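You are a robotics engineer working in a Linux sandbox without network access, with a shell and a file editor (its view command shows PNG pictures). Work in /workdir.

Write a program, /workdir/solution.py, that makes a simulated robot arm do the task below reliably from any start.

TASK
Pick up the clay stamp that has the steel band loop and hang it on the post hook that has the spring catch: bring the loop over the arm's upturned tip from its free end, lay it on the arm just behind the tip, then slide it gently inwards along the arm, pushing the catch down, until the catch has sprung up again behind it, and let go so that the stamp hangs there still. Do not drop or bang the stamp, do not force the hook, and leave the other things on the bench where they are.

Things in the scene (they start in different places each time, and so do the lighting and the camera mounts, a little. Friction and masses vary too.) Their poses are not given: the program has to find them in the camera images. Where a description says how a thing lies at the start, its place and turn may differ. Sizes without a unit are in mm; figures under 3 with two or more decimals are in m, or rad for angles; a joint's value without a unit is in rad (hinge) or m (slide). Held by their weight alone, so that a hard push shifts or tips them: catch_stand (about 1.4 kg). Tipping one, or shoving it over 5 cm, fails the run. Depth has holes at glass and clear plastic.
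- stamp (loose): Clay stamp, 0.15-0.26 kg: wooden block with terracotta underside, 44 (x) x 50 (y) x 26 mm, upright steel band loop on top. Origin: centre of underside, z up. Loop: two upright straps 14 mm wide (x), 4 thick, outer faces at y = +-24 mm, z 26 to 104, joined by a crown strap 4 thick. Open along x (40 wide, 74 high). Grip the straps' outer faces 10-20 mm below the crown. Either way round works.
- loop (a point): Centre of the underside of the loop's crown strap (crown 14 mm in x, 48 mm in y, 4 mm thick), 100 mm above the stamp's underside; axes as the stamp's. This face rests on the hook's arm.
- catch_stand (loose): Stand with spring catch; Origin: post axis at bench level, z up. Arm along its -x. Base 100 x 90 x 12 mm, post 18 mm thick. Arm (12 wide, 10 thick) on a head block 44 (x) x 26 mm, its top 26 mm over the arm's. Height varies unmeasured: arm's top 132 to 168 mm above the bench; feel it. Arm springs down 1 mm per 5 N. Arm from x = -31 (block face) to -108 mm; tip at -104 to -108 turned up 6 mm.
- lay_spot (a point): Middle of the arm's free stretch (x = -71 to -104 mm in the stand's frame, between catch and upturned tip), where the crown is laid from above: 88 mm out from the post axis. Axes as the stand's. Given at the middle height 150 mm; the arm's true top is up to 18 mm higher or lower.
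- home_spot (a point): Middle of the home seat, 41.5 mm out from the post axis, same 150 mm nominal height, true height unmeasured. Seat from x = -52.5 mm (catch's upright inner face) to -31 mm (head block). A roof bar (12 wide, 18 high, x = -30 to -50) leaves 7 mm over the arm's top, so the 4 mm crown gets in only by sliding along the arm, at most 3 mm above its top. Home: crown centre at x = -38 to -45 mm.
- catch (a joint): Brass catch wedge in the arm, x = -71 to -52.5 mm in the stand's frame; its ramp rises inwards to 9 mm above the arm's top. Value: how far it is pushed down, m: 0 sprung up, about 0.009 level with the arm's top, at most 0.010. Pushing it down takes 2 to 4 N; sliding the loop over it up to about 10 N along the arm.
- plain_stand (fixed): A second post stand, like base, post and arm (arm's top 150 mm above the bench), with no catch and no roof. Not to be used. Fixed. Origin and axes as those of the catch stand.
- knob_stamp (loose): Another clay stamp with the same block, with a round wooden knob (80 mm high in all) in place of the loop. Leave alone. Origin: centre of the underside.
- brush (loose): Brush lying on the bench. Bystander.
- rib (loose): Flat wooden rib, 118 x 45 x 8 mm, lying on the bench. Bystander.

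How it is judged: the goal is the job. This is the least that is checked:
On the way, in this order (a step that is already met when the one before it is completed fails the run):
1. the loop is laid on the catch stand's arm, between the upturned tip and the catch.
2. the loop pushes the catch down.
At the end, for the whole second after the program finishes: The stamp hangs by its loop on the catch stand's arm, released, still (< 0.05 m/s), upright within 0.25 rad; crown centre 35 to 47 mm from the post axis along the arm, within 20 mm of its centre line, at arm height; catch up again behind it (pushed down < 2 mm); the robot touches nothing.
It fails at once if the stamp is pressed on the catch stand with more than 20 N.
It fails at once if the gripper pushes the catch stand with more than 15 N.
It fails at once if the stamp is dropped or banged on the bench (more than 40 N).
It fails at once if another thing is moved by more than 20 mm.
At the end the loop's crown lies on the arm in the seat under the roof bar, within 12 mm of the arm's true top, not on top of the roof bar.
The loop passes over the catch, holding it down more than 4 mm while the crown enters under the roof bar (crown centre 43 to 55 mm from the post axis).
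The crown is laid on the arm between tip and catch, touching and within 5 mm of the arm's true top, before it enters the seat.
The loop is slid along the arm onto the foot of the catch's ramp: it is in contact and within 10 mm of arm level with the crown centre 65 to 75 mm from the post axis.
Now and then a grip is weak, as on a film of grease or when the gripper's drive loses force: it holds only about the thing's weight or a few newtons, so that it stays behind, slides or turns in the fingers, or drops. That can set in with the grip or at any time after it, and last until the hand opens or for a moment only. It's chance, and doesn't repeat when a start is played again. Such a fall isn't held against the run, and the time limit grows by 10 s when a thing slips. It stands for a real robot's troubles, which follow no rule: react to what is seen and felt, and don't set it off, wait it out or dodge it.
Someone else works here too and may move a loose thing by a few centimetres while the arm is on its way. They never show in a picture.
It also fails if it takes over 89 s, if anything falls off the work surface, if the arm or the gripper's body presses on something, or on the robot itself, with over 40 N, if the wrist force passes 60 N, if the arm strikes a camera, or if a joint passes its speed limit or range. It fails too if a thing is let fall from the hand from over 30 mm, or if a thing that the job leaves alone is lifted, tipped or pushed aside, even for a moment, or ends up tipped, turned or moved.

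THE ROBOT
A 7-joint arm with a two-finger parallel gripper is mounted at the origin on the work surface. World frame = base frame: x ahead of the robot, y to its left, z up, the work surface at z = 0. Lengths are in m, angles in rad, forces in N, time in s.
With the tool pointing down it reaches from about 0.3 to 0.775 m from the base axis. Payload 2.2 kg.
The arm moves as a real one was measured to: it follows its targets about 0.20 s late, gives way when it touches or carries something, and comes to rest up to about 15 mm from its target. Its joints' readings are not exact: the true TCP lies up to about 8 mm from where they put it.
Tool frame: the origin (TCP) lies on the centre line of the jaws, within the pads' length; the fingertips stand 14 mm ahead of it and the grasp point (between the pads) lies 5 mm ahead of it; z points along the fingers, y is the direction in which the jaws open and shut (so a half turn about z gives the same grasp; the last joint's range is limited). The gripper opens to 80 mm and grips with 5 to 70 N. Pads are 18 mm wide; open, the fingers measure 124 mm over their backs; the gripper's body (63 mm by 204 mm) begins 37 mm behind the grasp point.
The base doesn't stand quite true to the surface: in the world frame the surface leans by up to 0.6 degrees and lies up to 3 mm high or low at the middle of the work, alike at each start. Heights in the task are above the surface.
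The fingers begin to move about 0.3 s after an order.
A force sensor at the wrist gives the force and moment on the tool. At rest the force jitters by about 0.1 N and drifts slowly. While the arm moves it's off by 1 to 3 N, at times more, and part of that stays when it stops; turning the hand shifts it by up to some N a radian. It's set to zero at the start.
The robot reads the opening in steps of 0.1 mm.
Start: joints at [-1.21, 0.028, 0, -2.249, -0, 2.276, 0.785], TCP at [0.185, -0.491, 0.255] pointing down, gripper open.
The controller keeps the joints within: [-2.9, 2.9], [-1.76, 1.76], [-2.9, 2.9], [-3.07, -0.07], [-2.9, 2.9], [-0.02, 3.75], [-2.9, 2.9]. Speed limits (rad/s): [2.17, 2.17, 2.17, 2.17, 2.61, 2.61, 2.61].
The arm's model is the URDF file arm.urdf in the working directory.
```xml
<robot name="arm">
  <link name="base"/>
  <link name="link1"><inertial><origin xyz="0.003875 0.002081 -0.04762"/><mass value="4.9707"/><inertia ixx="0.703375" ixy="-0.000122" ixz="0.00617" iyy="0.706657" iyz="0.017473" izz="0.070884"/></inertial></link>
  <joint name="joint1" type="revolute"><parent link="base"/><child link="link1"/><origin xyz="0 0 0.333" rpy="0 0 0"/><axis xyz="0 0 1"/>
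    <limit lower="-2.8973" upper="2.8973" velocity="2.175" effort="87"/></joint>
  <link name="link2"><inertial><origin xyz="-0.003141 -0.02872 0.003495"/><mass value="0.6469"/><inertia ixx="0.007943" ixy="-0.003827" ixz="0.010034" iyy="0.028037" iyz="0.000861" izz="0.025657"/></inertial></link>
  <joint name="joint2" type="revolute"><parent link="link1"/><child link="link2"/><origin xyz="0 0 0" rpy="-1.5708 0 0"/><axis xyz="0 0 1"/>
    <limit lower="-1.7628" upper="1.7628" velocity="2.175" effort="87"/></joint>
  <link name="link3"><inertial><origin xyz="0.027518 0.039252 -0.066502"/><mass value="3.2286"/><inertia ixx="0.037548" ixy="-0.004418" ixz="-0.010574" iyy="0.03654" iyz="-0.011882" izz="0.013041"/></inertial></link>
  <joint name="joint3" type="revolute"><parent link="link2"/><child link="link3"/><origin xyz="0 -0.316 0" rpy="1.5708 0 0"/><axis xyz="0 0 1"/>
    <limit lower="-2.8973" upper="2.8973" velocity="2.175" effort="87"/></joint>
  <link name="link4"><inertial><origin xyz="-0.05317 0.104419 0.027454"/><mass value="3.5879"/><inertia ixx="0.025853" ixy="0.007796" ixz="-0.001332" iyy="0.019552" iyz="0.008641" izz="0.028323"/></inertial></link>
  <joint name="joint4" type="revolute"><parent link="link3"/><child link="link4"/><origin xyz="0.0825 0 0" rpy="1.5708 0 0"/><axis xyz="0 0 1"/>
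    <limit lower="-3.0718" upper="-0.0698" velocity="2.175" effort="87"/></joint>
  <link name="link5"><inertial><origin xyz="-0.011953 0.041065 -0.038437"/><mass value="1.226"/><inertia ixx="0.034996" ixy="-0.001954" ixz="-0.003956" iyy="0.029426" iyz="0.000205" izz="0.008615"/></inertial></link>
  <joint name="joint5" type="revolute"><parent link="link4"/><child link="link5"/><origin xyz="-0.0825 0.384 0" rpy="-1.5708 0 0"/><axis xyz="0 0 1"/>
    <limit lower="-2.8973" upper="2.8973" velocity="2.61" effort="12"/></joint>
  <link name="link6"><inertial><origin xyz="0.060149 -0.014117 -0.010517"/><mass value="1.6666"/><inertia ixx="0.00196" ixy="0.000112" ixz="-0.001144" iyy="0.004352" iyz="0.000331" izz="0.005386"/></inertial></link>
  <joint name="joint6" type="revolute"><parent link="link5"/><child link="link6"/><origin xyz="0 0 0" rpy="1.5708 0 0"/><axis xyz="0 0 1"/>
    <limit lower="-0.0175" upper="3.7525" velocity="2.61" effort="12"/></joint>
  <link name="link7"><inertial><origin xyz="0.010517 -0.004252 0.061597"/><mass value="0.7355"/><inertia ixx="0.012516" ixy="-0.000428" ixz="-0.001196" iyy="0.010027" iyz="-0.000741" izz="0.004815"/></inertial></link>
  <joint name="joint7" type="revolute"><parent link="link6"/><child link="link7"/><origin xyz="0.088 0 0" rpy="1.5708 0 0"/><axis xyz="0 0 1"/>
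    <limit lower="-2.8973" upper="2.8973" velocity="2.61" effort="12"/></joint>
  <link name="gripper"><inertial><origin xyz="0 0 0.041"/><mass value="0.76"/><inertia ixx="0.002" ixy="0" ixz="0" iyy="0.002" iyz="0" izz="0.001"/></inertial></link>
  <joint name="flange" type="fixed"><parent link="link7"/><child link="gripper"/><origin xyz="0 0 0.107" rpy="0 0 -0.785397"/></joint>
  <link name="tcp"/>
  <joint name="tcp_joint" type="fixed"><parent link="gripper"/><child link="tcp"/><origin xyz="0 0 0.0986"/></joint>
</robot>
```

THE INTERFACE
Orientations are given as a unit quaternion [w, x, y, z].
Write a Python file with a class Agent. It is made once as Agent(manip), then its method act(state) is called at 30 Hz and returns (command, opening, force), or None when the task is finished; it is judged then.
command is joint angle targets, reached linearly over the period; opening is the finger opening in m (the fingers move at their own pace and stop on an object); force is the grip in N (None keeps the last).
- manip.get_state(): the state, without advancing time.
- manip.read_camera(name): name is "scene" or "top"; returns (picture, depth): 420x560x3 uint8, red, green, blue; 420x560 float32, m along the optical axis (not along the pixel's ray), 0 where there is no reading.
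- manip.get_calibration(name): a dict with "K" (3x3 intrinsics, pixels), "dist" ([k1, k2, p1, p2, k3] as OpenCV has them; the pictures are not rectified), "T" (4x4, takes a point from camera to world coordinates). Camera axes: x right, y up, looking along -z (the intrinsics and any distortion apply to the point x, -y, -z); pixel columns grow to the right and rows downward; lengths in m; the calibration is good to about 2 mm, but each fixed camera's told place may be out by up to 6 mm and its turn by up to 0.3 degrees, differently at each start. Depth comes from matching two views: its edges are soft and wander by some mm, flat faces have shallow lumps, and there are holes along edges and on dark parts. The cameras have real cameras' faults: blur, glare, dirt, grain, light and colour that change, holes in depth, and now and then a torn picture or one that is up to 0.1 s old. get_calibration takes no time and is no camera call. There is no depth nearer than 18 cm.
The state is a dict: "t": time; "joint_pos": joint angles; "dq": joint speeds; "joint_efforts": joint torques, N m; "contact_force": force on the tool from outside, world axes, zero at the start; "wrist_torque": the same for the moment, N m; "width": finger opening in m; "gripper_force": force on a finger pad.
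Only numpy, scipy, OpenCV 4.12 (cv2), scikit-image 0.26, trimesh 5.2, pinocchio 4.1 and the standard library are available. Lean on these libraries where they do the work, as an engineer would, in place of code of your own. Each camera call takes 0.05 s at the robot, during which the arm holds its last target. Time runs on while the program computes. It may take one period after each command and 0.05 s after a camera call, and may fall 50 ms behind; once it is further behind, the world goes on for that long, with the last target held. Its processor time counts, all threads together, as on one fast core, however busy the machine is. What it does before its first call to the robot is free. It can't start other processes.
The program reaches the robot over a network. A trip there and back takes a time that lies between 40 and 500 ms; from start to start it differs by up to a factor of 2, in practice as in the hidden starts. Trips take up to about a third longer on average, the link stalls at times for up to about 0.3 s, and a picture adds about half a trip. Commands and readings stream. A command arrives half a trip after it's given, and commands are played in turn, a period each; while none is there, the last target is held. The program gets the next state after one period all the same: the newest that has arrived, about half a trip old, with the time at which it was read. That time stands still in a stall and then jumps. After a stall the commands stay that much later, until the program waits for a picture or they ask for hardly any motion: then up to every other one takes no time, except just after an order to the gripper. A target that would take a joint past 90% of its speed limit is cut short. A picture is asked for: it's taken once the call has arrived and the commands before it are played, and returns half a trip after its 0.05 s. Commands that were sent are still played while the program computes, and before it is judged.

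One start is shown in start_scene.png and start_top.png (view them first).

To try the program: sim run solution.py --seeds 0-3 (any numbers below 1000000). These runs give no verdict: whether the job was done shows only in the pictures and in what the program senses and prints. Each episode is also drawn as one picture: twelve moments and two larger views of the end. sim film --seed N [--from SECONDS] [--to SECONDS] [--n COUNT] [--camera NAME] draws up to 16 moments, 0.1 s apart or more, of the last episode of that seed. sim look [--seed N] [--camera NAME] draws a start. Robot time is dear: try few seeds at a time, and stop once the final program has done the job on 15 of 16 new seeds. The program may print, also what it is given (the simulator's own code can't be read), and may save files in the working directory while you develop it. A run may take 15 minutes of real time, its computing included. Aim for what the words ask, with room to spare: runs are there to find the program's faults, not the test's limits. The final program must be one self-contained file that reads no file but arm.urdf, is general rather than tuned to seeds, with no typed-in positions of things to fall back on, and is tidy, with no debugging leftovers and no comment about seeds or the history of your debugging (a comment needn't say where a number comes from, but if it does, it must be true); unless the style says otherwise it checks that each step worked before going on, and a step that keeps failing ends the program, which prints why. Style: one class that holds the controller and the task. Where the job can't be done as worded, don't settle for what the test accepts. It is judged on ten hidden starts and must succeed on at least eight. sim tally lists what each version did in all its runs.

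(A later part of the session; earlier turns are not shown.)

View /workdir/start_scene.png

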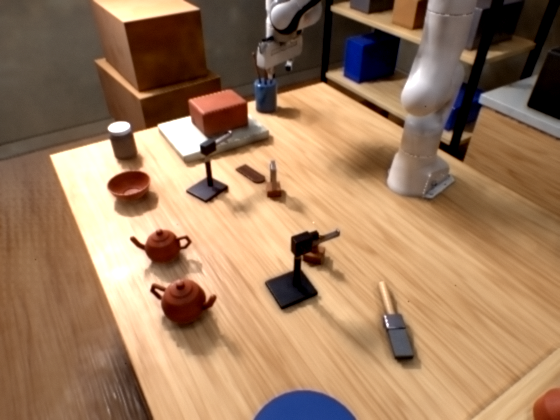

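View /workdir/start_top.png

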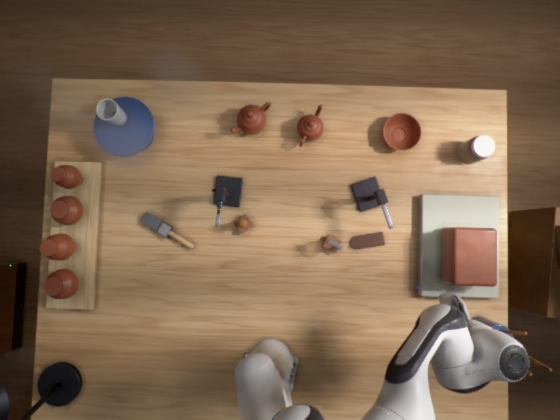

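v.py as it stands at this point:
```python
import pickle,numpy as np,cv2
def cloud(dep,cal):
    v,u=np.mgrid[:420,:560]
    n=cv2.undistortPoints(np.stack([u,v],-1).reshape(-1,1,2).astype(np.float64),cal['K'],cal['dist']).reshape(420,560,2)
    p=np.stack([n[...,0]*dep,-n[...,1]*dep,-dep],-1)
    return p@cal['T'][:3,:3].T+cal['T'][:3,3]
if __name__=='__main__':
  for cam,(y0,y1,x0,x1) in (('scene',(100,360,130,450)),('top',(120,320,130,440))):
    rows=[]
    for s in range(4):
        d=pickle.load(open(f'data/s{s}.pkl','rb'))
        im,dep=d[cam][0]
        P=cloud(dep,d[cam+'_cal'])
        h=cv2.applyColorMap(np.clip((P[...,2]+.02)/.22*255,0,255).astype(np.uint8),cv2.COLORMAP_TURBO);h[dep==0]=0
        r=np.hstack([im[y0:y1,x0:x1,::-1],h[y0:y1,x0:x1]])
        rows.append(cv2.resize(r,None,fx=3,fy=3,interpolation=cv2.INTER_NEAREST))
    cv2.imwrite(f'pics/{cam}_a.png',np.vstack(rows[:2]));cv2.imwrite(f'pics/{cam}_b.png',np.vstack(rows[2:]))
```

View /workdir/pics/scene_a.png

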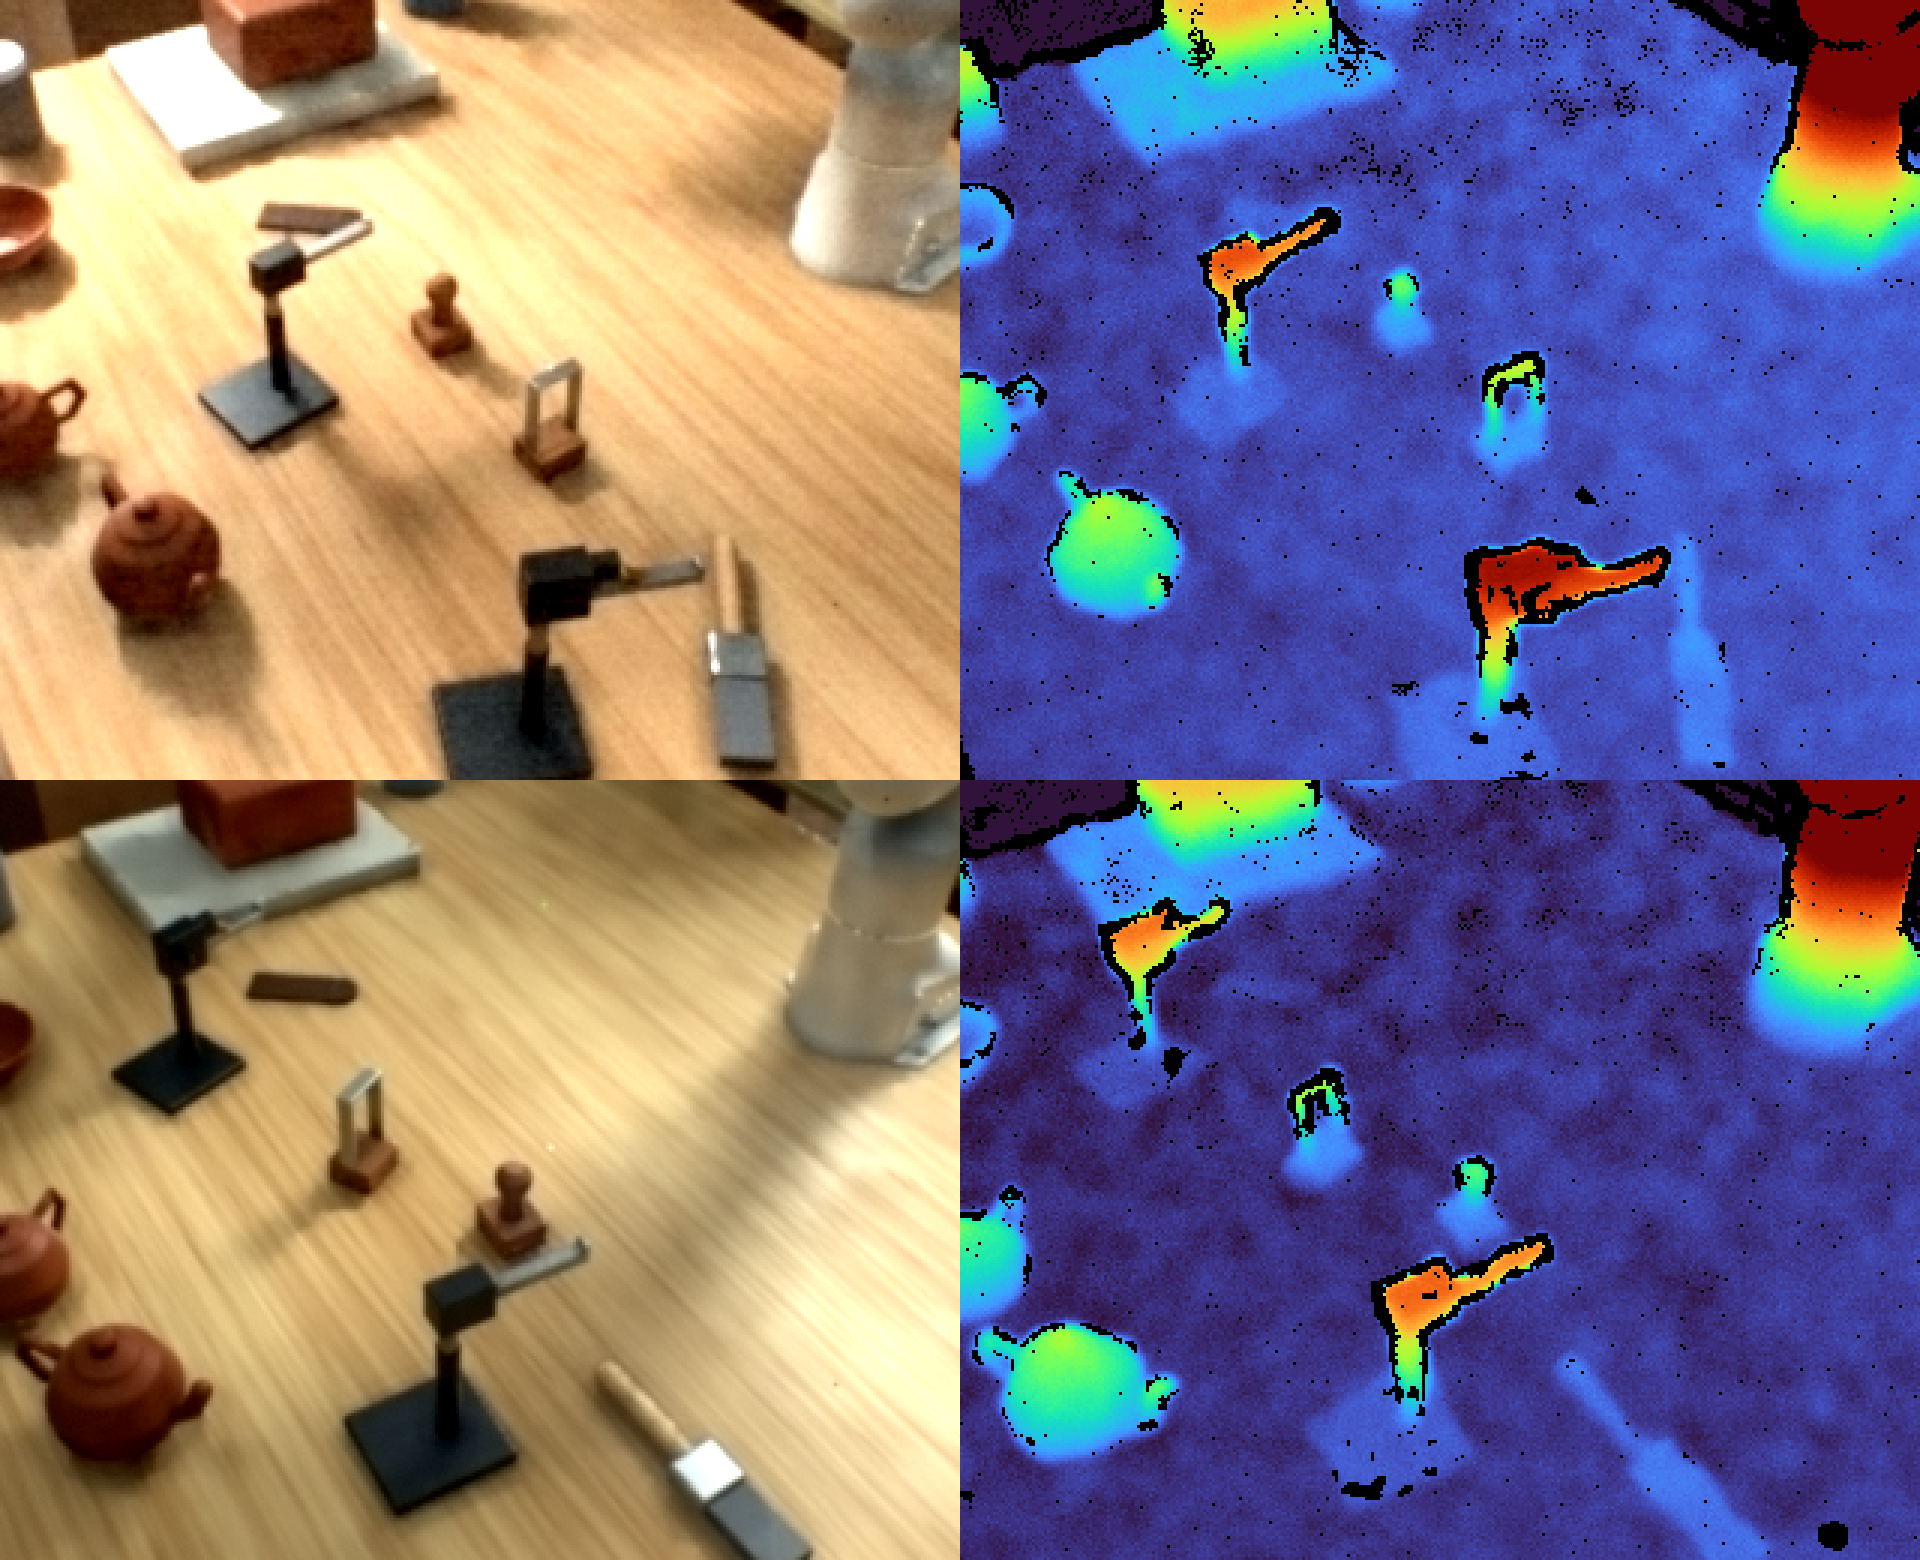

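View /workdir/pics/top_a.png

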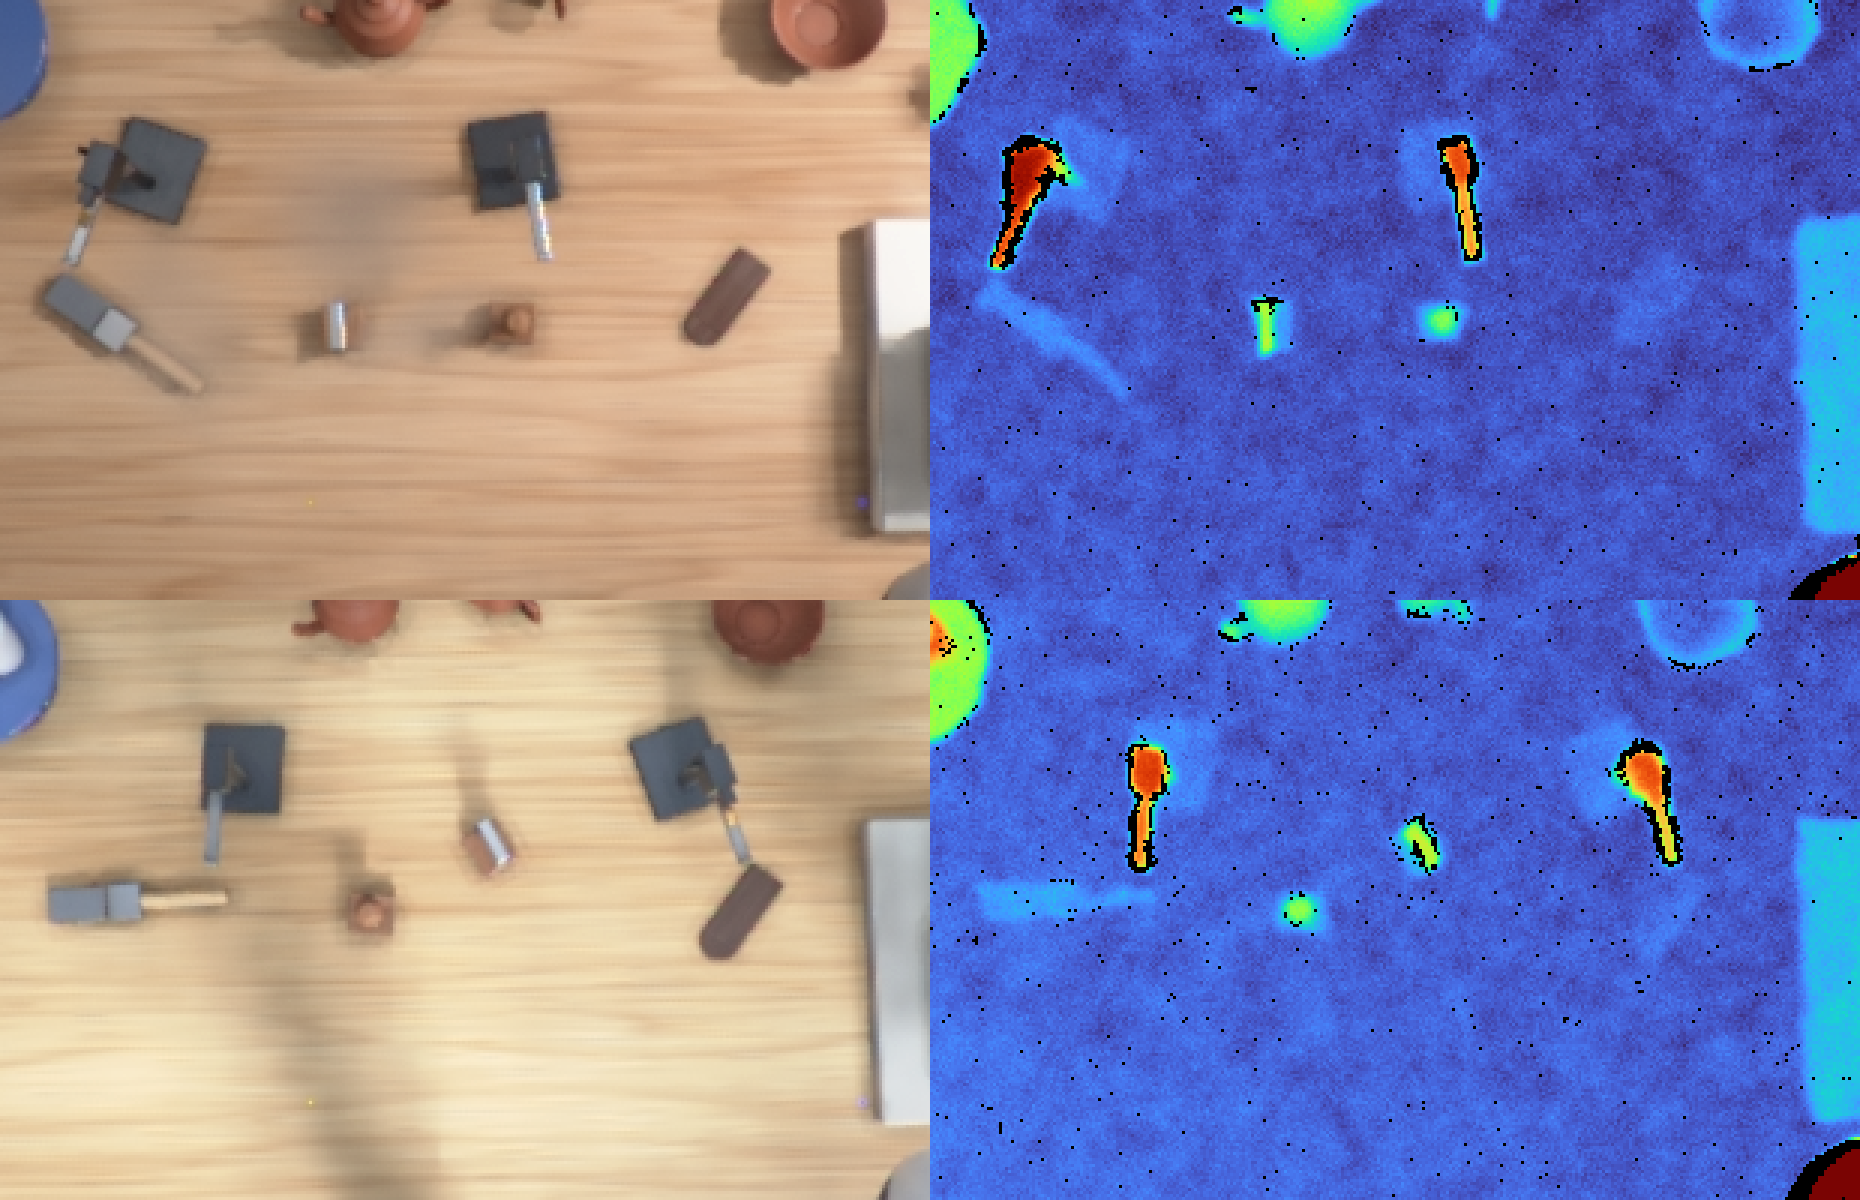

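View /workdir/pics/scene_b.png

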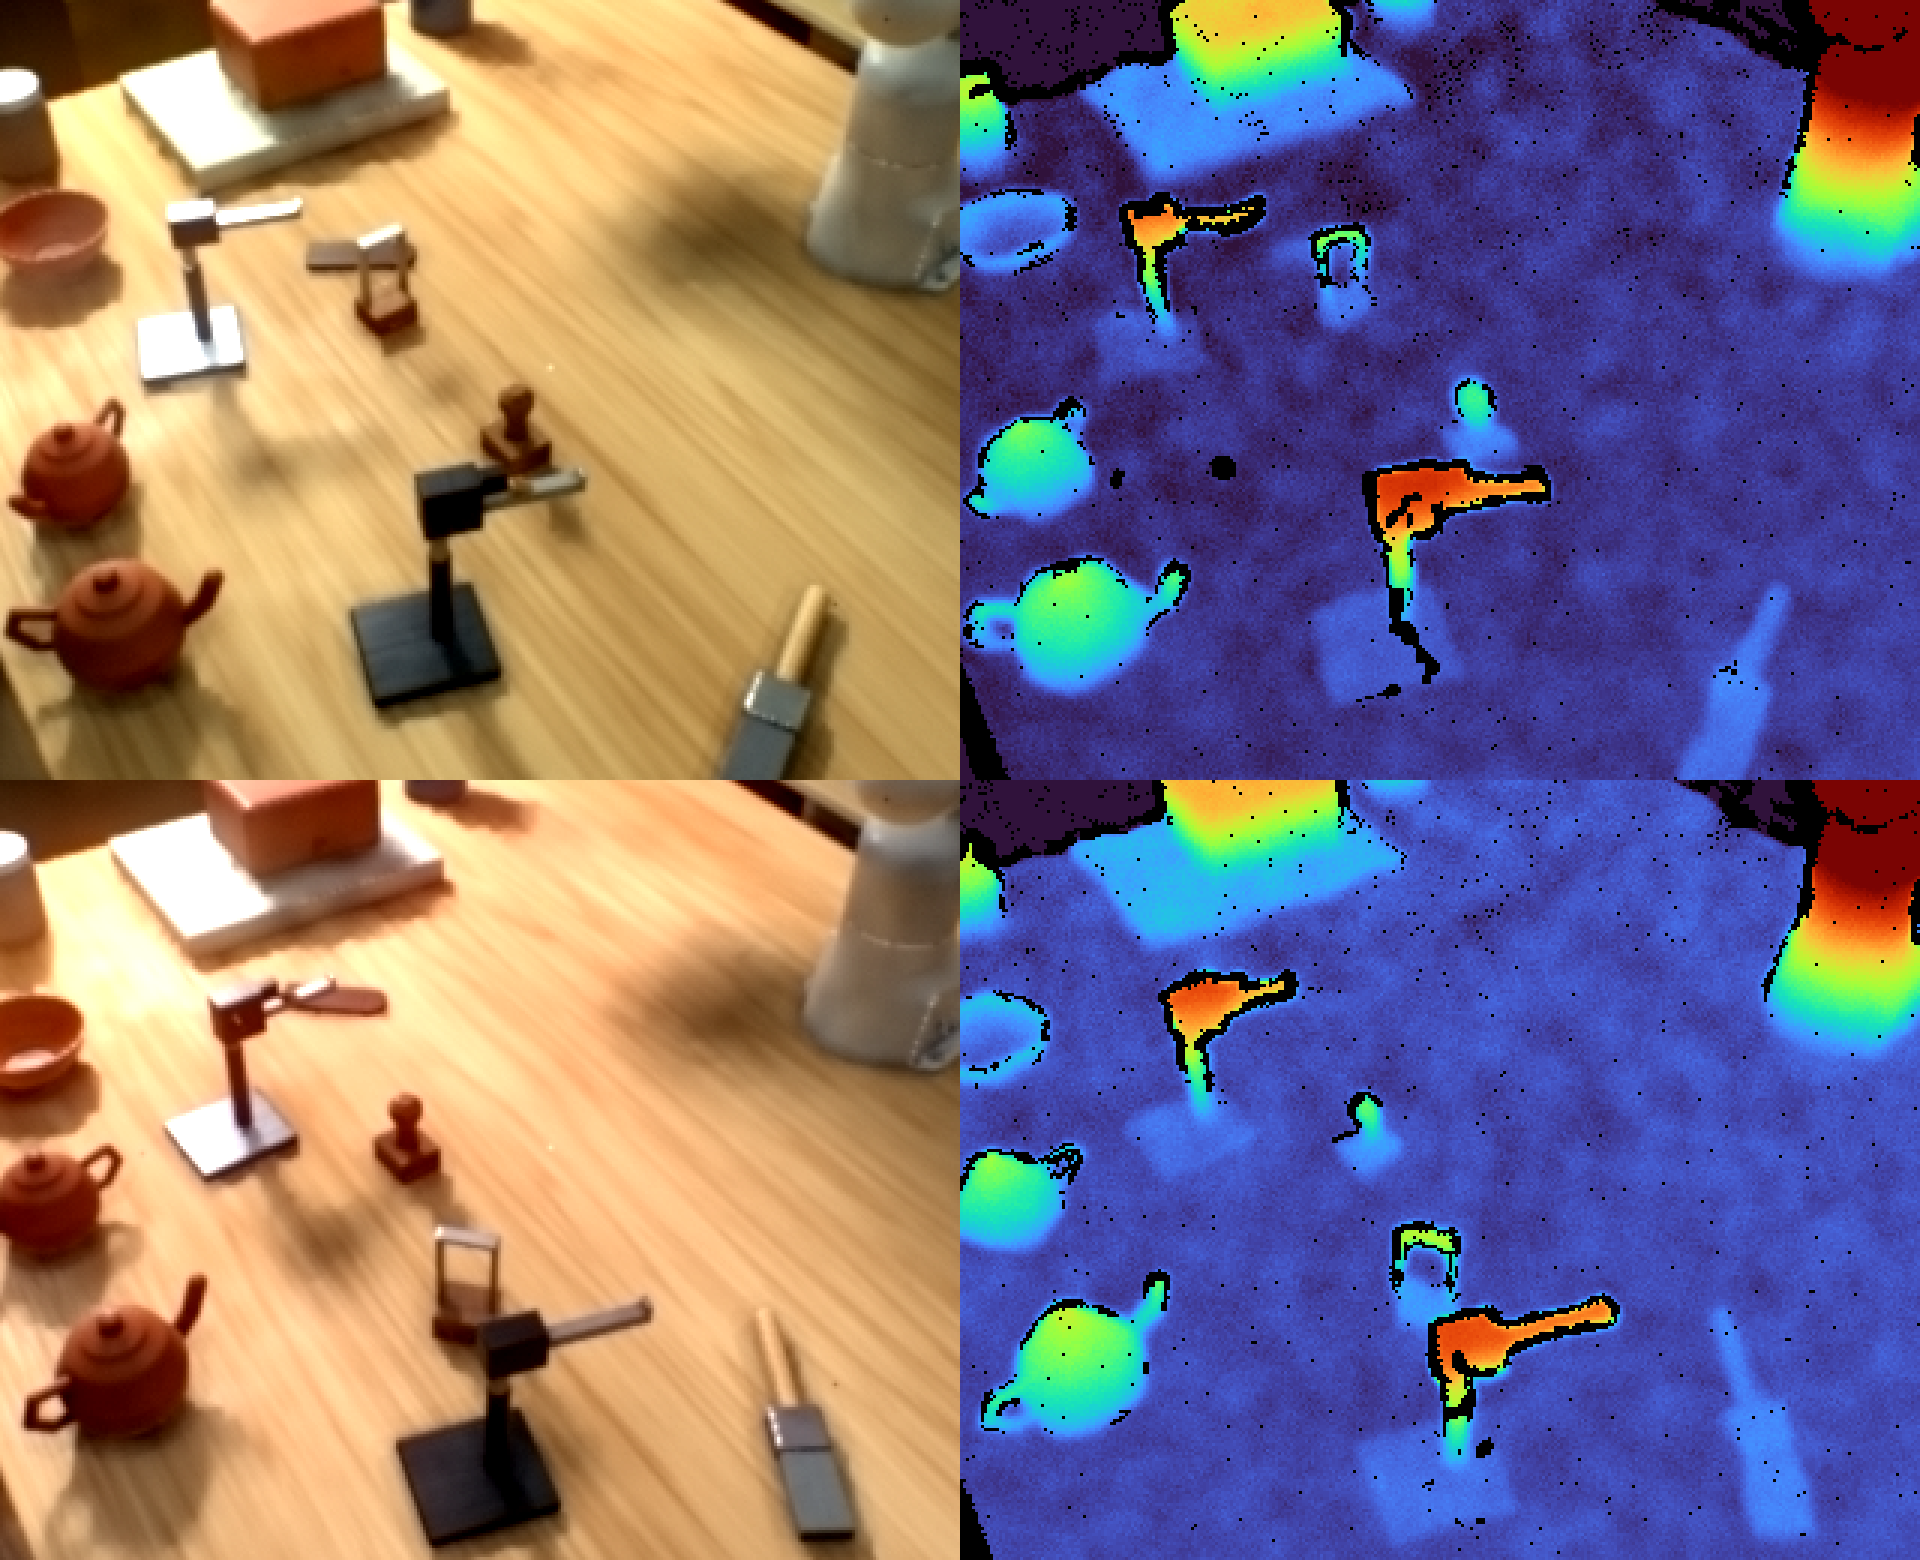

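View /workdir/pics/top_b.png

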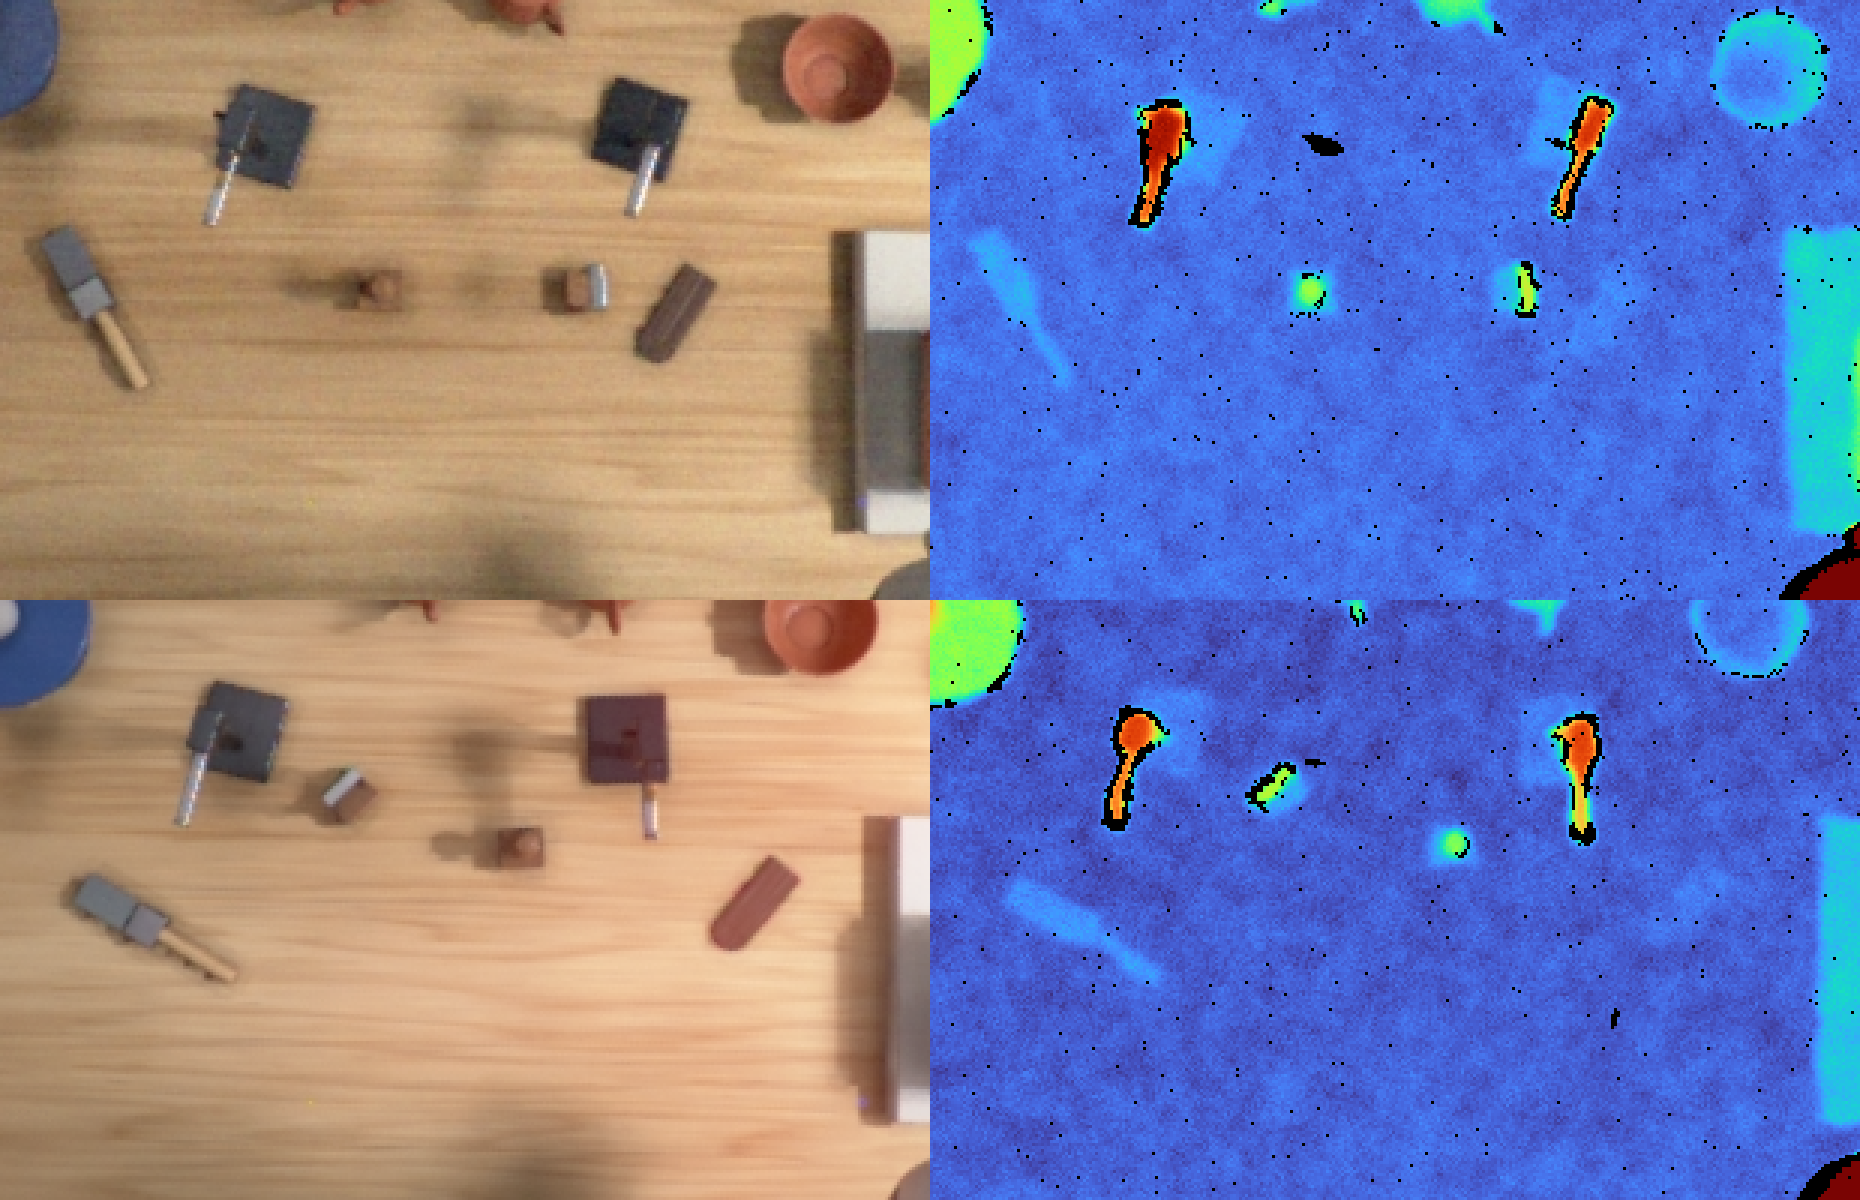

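```bash
cd /workdir; cat > v2.py <<'E'
import pickle,numpy as np,cv2
from v import cloud
from scipy import ndimage as ni
import warnings;warnings.simplefilter('ignore')
def proj(P,cal):
    T=np.linalg.inv(cal['T']);p=(P@T[:3,:3].T+T[:3,3])*[1,-1,-1]
    return cv2.projectPoints(p.reshape(-1,3),np.zeros(3),np.zeros(3),cal['K'],cal['dist'])[0].reshape(-1,2)
rows={'scene':[],'top':[]}
for s in range(4):
    d=pickle.load(open(f'data/s{s}.pkl','rb'))
    D=np.stack([x[1] for x in d['top']]);D[D==0]=np.nan
    P=cloud(np.nanmedian(D,0),d['top_cal'])
    m=(P[...,2]>.08)&(P[...,2]<.22)&(P[...,0]>.3)&(P[...,0]<.68)&(abs(P[...,1])<.4)
    L,n=ni.label(m)
    cs=[]
    for i in range(1,n+1):
        q=P[L==i]
        if len(q)>20 and np.percentile(q[:,2],90)>.088: cs.append(q.mean(0));print(s,len(q),q.mean(0).round(3),np.percentile(q[:,2],90).round(3))
    cs=sorted(cs,key=lambda c:-c[2])[:3]
    for cam in rows:
        im=np.mean([x[0] for x in d[cam]],0)
        D=np.stack([x[1] for x in d[cam]]);D[D==0]=np.nan
        print(cam,'temporal sd',np.nanmedian(np.nanstd(D[:,200:300,200:300],0)),'img sd',np.std([x[0] for x in d[cam]],0).mean(),[x[0].mean().round(1) for x in d[cam]])
        r=[]
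        for c in cs:
            u,v=proj(c*[1,1,.7],d[cam+'_cal'])[0].astype(int);w=55 if cam=='scene' else 36
            r.append(cv2.resize((255*(im[v-w:v+w,u-w:u+w,::-1]/255)**.7).astype(np.uint8),(500,500),interpolation=cv2.INTER_CUBIC))
        rows[cam].append(np.hstack(r))
for cam in rows: cv2.imwrite(f'pics/z_{cam}.png',np.vstack(rows[cam]))
E
python v2.py
```

View /workdir/pics/z_scene.png

View /workdir/pics/z_top.png

```text
0 386 [0.598 0.318 0.16 ] 0.19
0 236 [ 0.595 -0.109  0.136] 0.161
0 47 [0.461 0.091 0.089] 0.094
scene temporal sd 0.0025545857 img sd 17.062310309326772 [np.float64(138.4), np.float64(139.6), np.float64(139.2), np.float64(137.2), np.float64(171.6), np.float64(132.4)]
top temporal sd 0.0026648832 img sd 0.9765760553141225 [np.float64(124.2), np.float64(124.3), np.float64(123.9), np.float64(123.9), np.float64(123.9), np.float64(122.0)]
1 286 [0.593 0.223 0.14 ] 0.167
1 318 [ 0.587 -0.292  0.127] 0.158
1 59 [ 0.54  -0.058  0.093] 0.1
scene temporal sd 0.0024714945 img sd 4.647190718458895 [np.float64(108.8), np.float64(106.8), np.float64(106.8), np.float64(108.1), np.float64(108.3), np.float64(116.4)]
top temporal sd 0.0026780495 img sd 2.1452824705177367 [np.float64(144.9), np.float64(144.9), np.float64(144.9), np.float64(144.5), np.float64(148.9), np.float64(141.9)]
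2 331 [0.629 0.196 0.159] 0.188
2 221 [ 0.638 -0.229  0.14 ] 0.168
2 48 [ 0.5   -0.181  0.094] 0.104
2 28 [0.499 0.047 0.086] 0.089
scene temporal sd 0.0026355255 img sd 5.162117935219879 [np.float64(111.1), np.float64(122.5), np.float64(110.9), np.float64(110.8), np.float64(106.5), np.float64(108.8)]
top temporal sd 0.0026822987 img sd 3.277865403534644 [np.float64(108.4), np.float64(108.4), np.float64(111.7), np.float64(109.3), np.float64(108.3), np.float64(109.0)]
3 279 [0.605 0.255 0.138] 0.164
3 300 [ 0.607 -0.201  0.135] 0.165
3 53 [0.583 0.115 0.09 ] 0.097
scene temporal sd 0.002612429 img sd 19.516555434597233 [np.float64(114.8), np.float64(117.3), np.float64(111.5), np.float64(155.8), np.float64(91.5), np.float64(117.2)]
top temporal sd 0.0027290764 img sd 1.2045796395125141 [np.float64(120.0), np.float64(120.0), np.float64(120.0), np.float64(118.1), np.float64(120.0), np.float64(120.1)]
```

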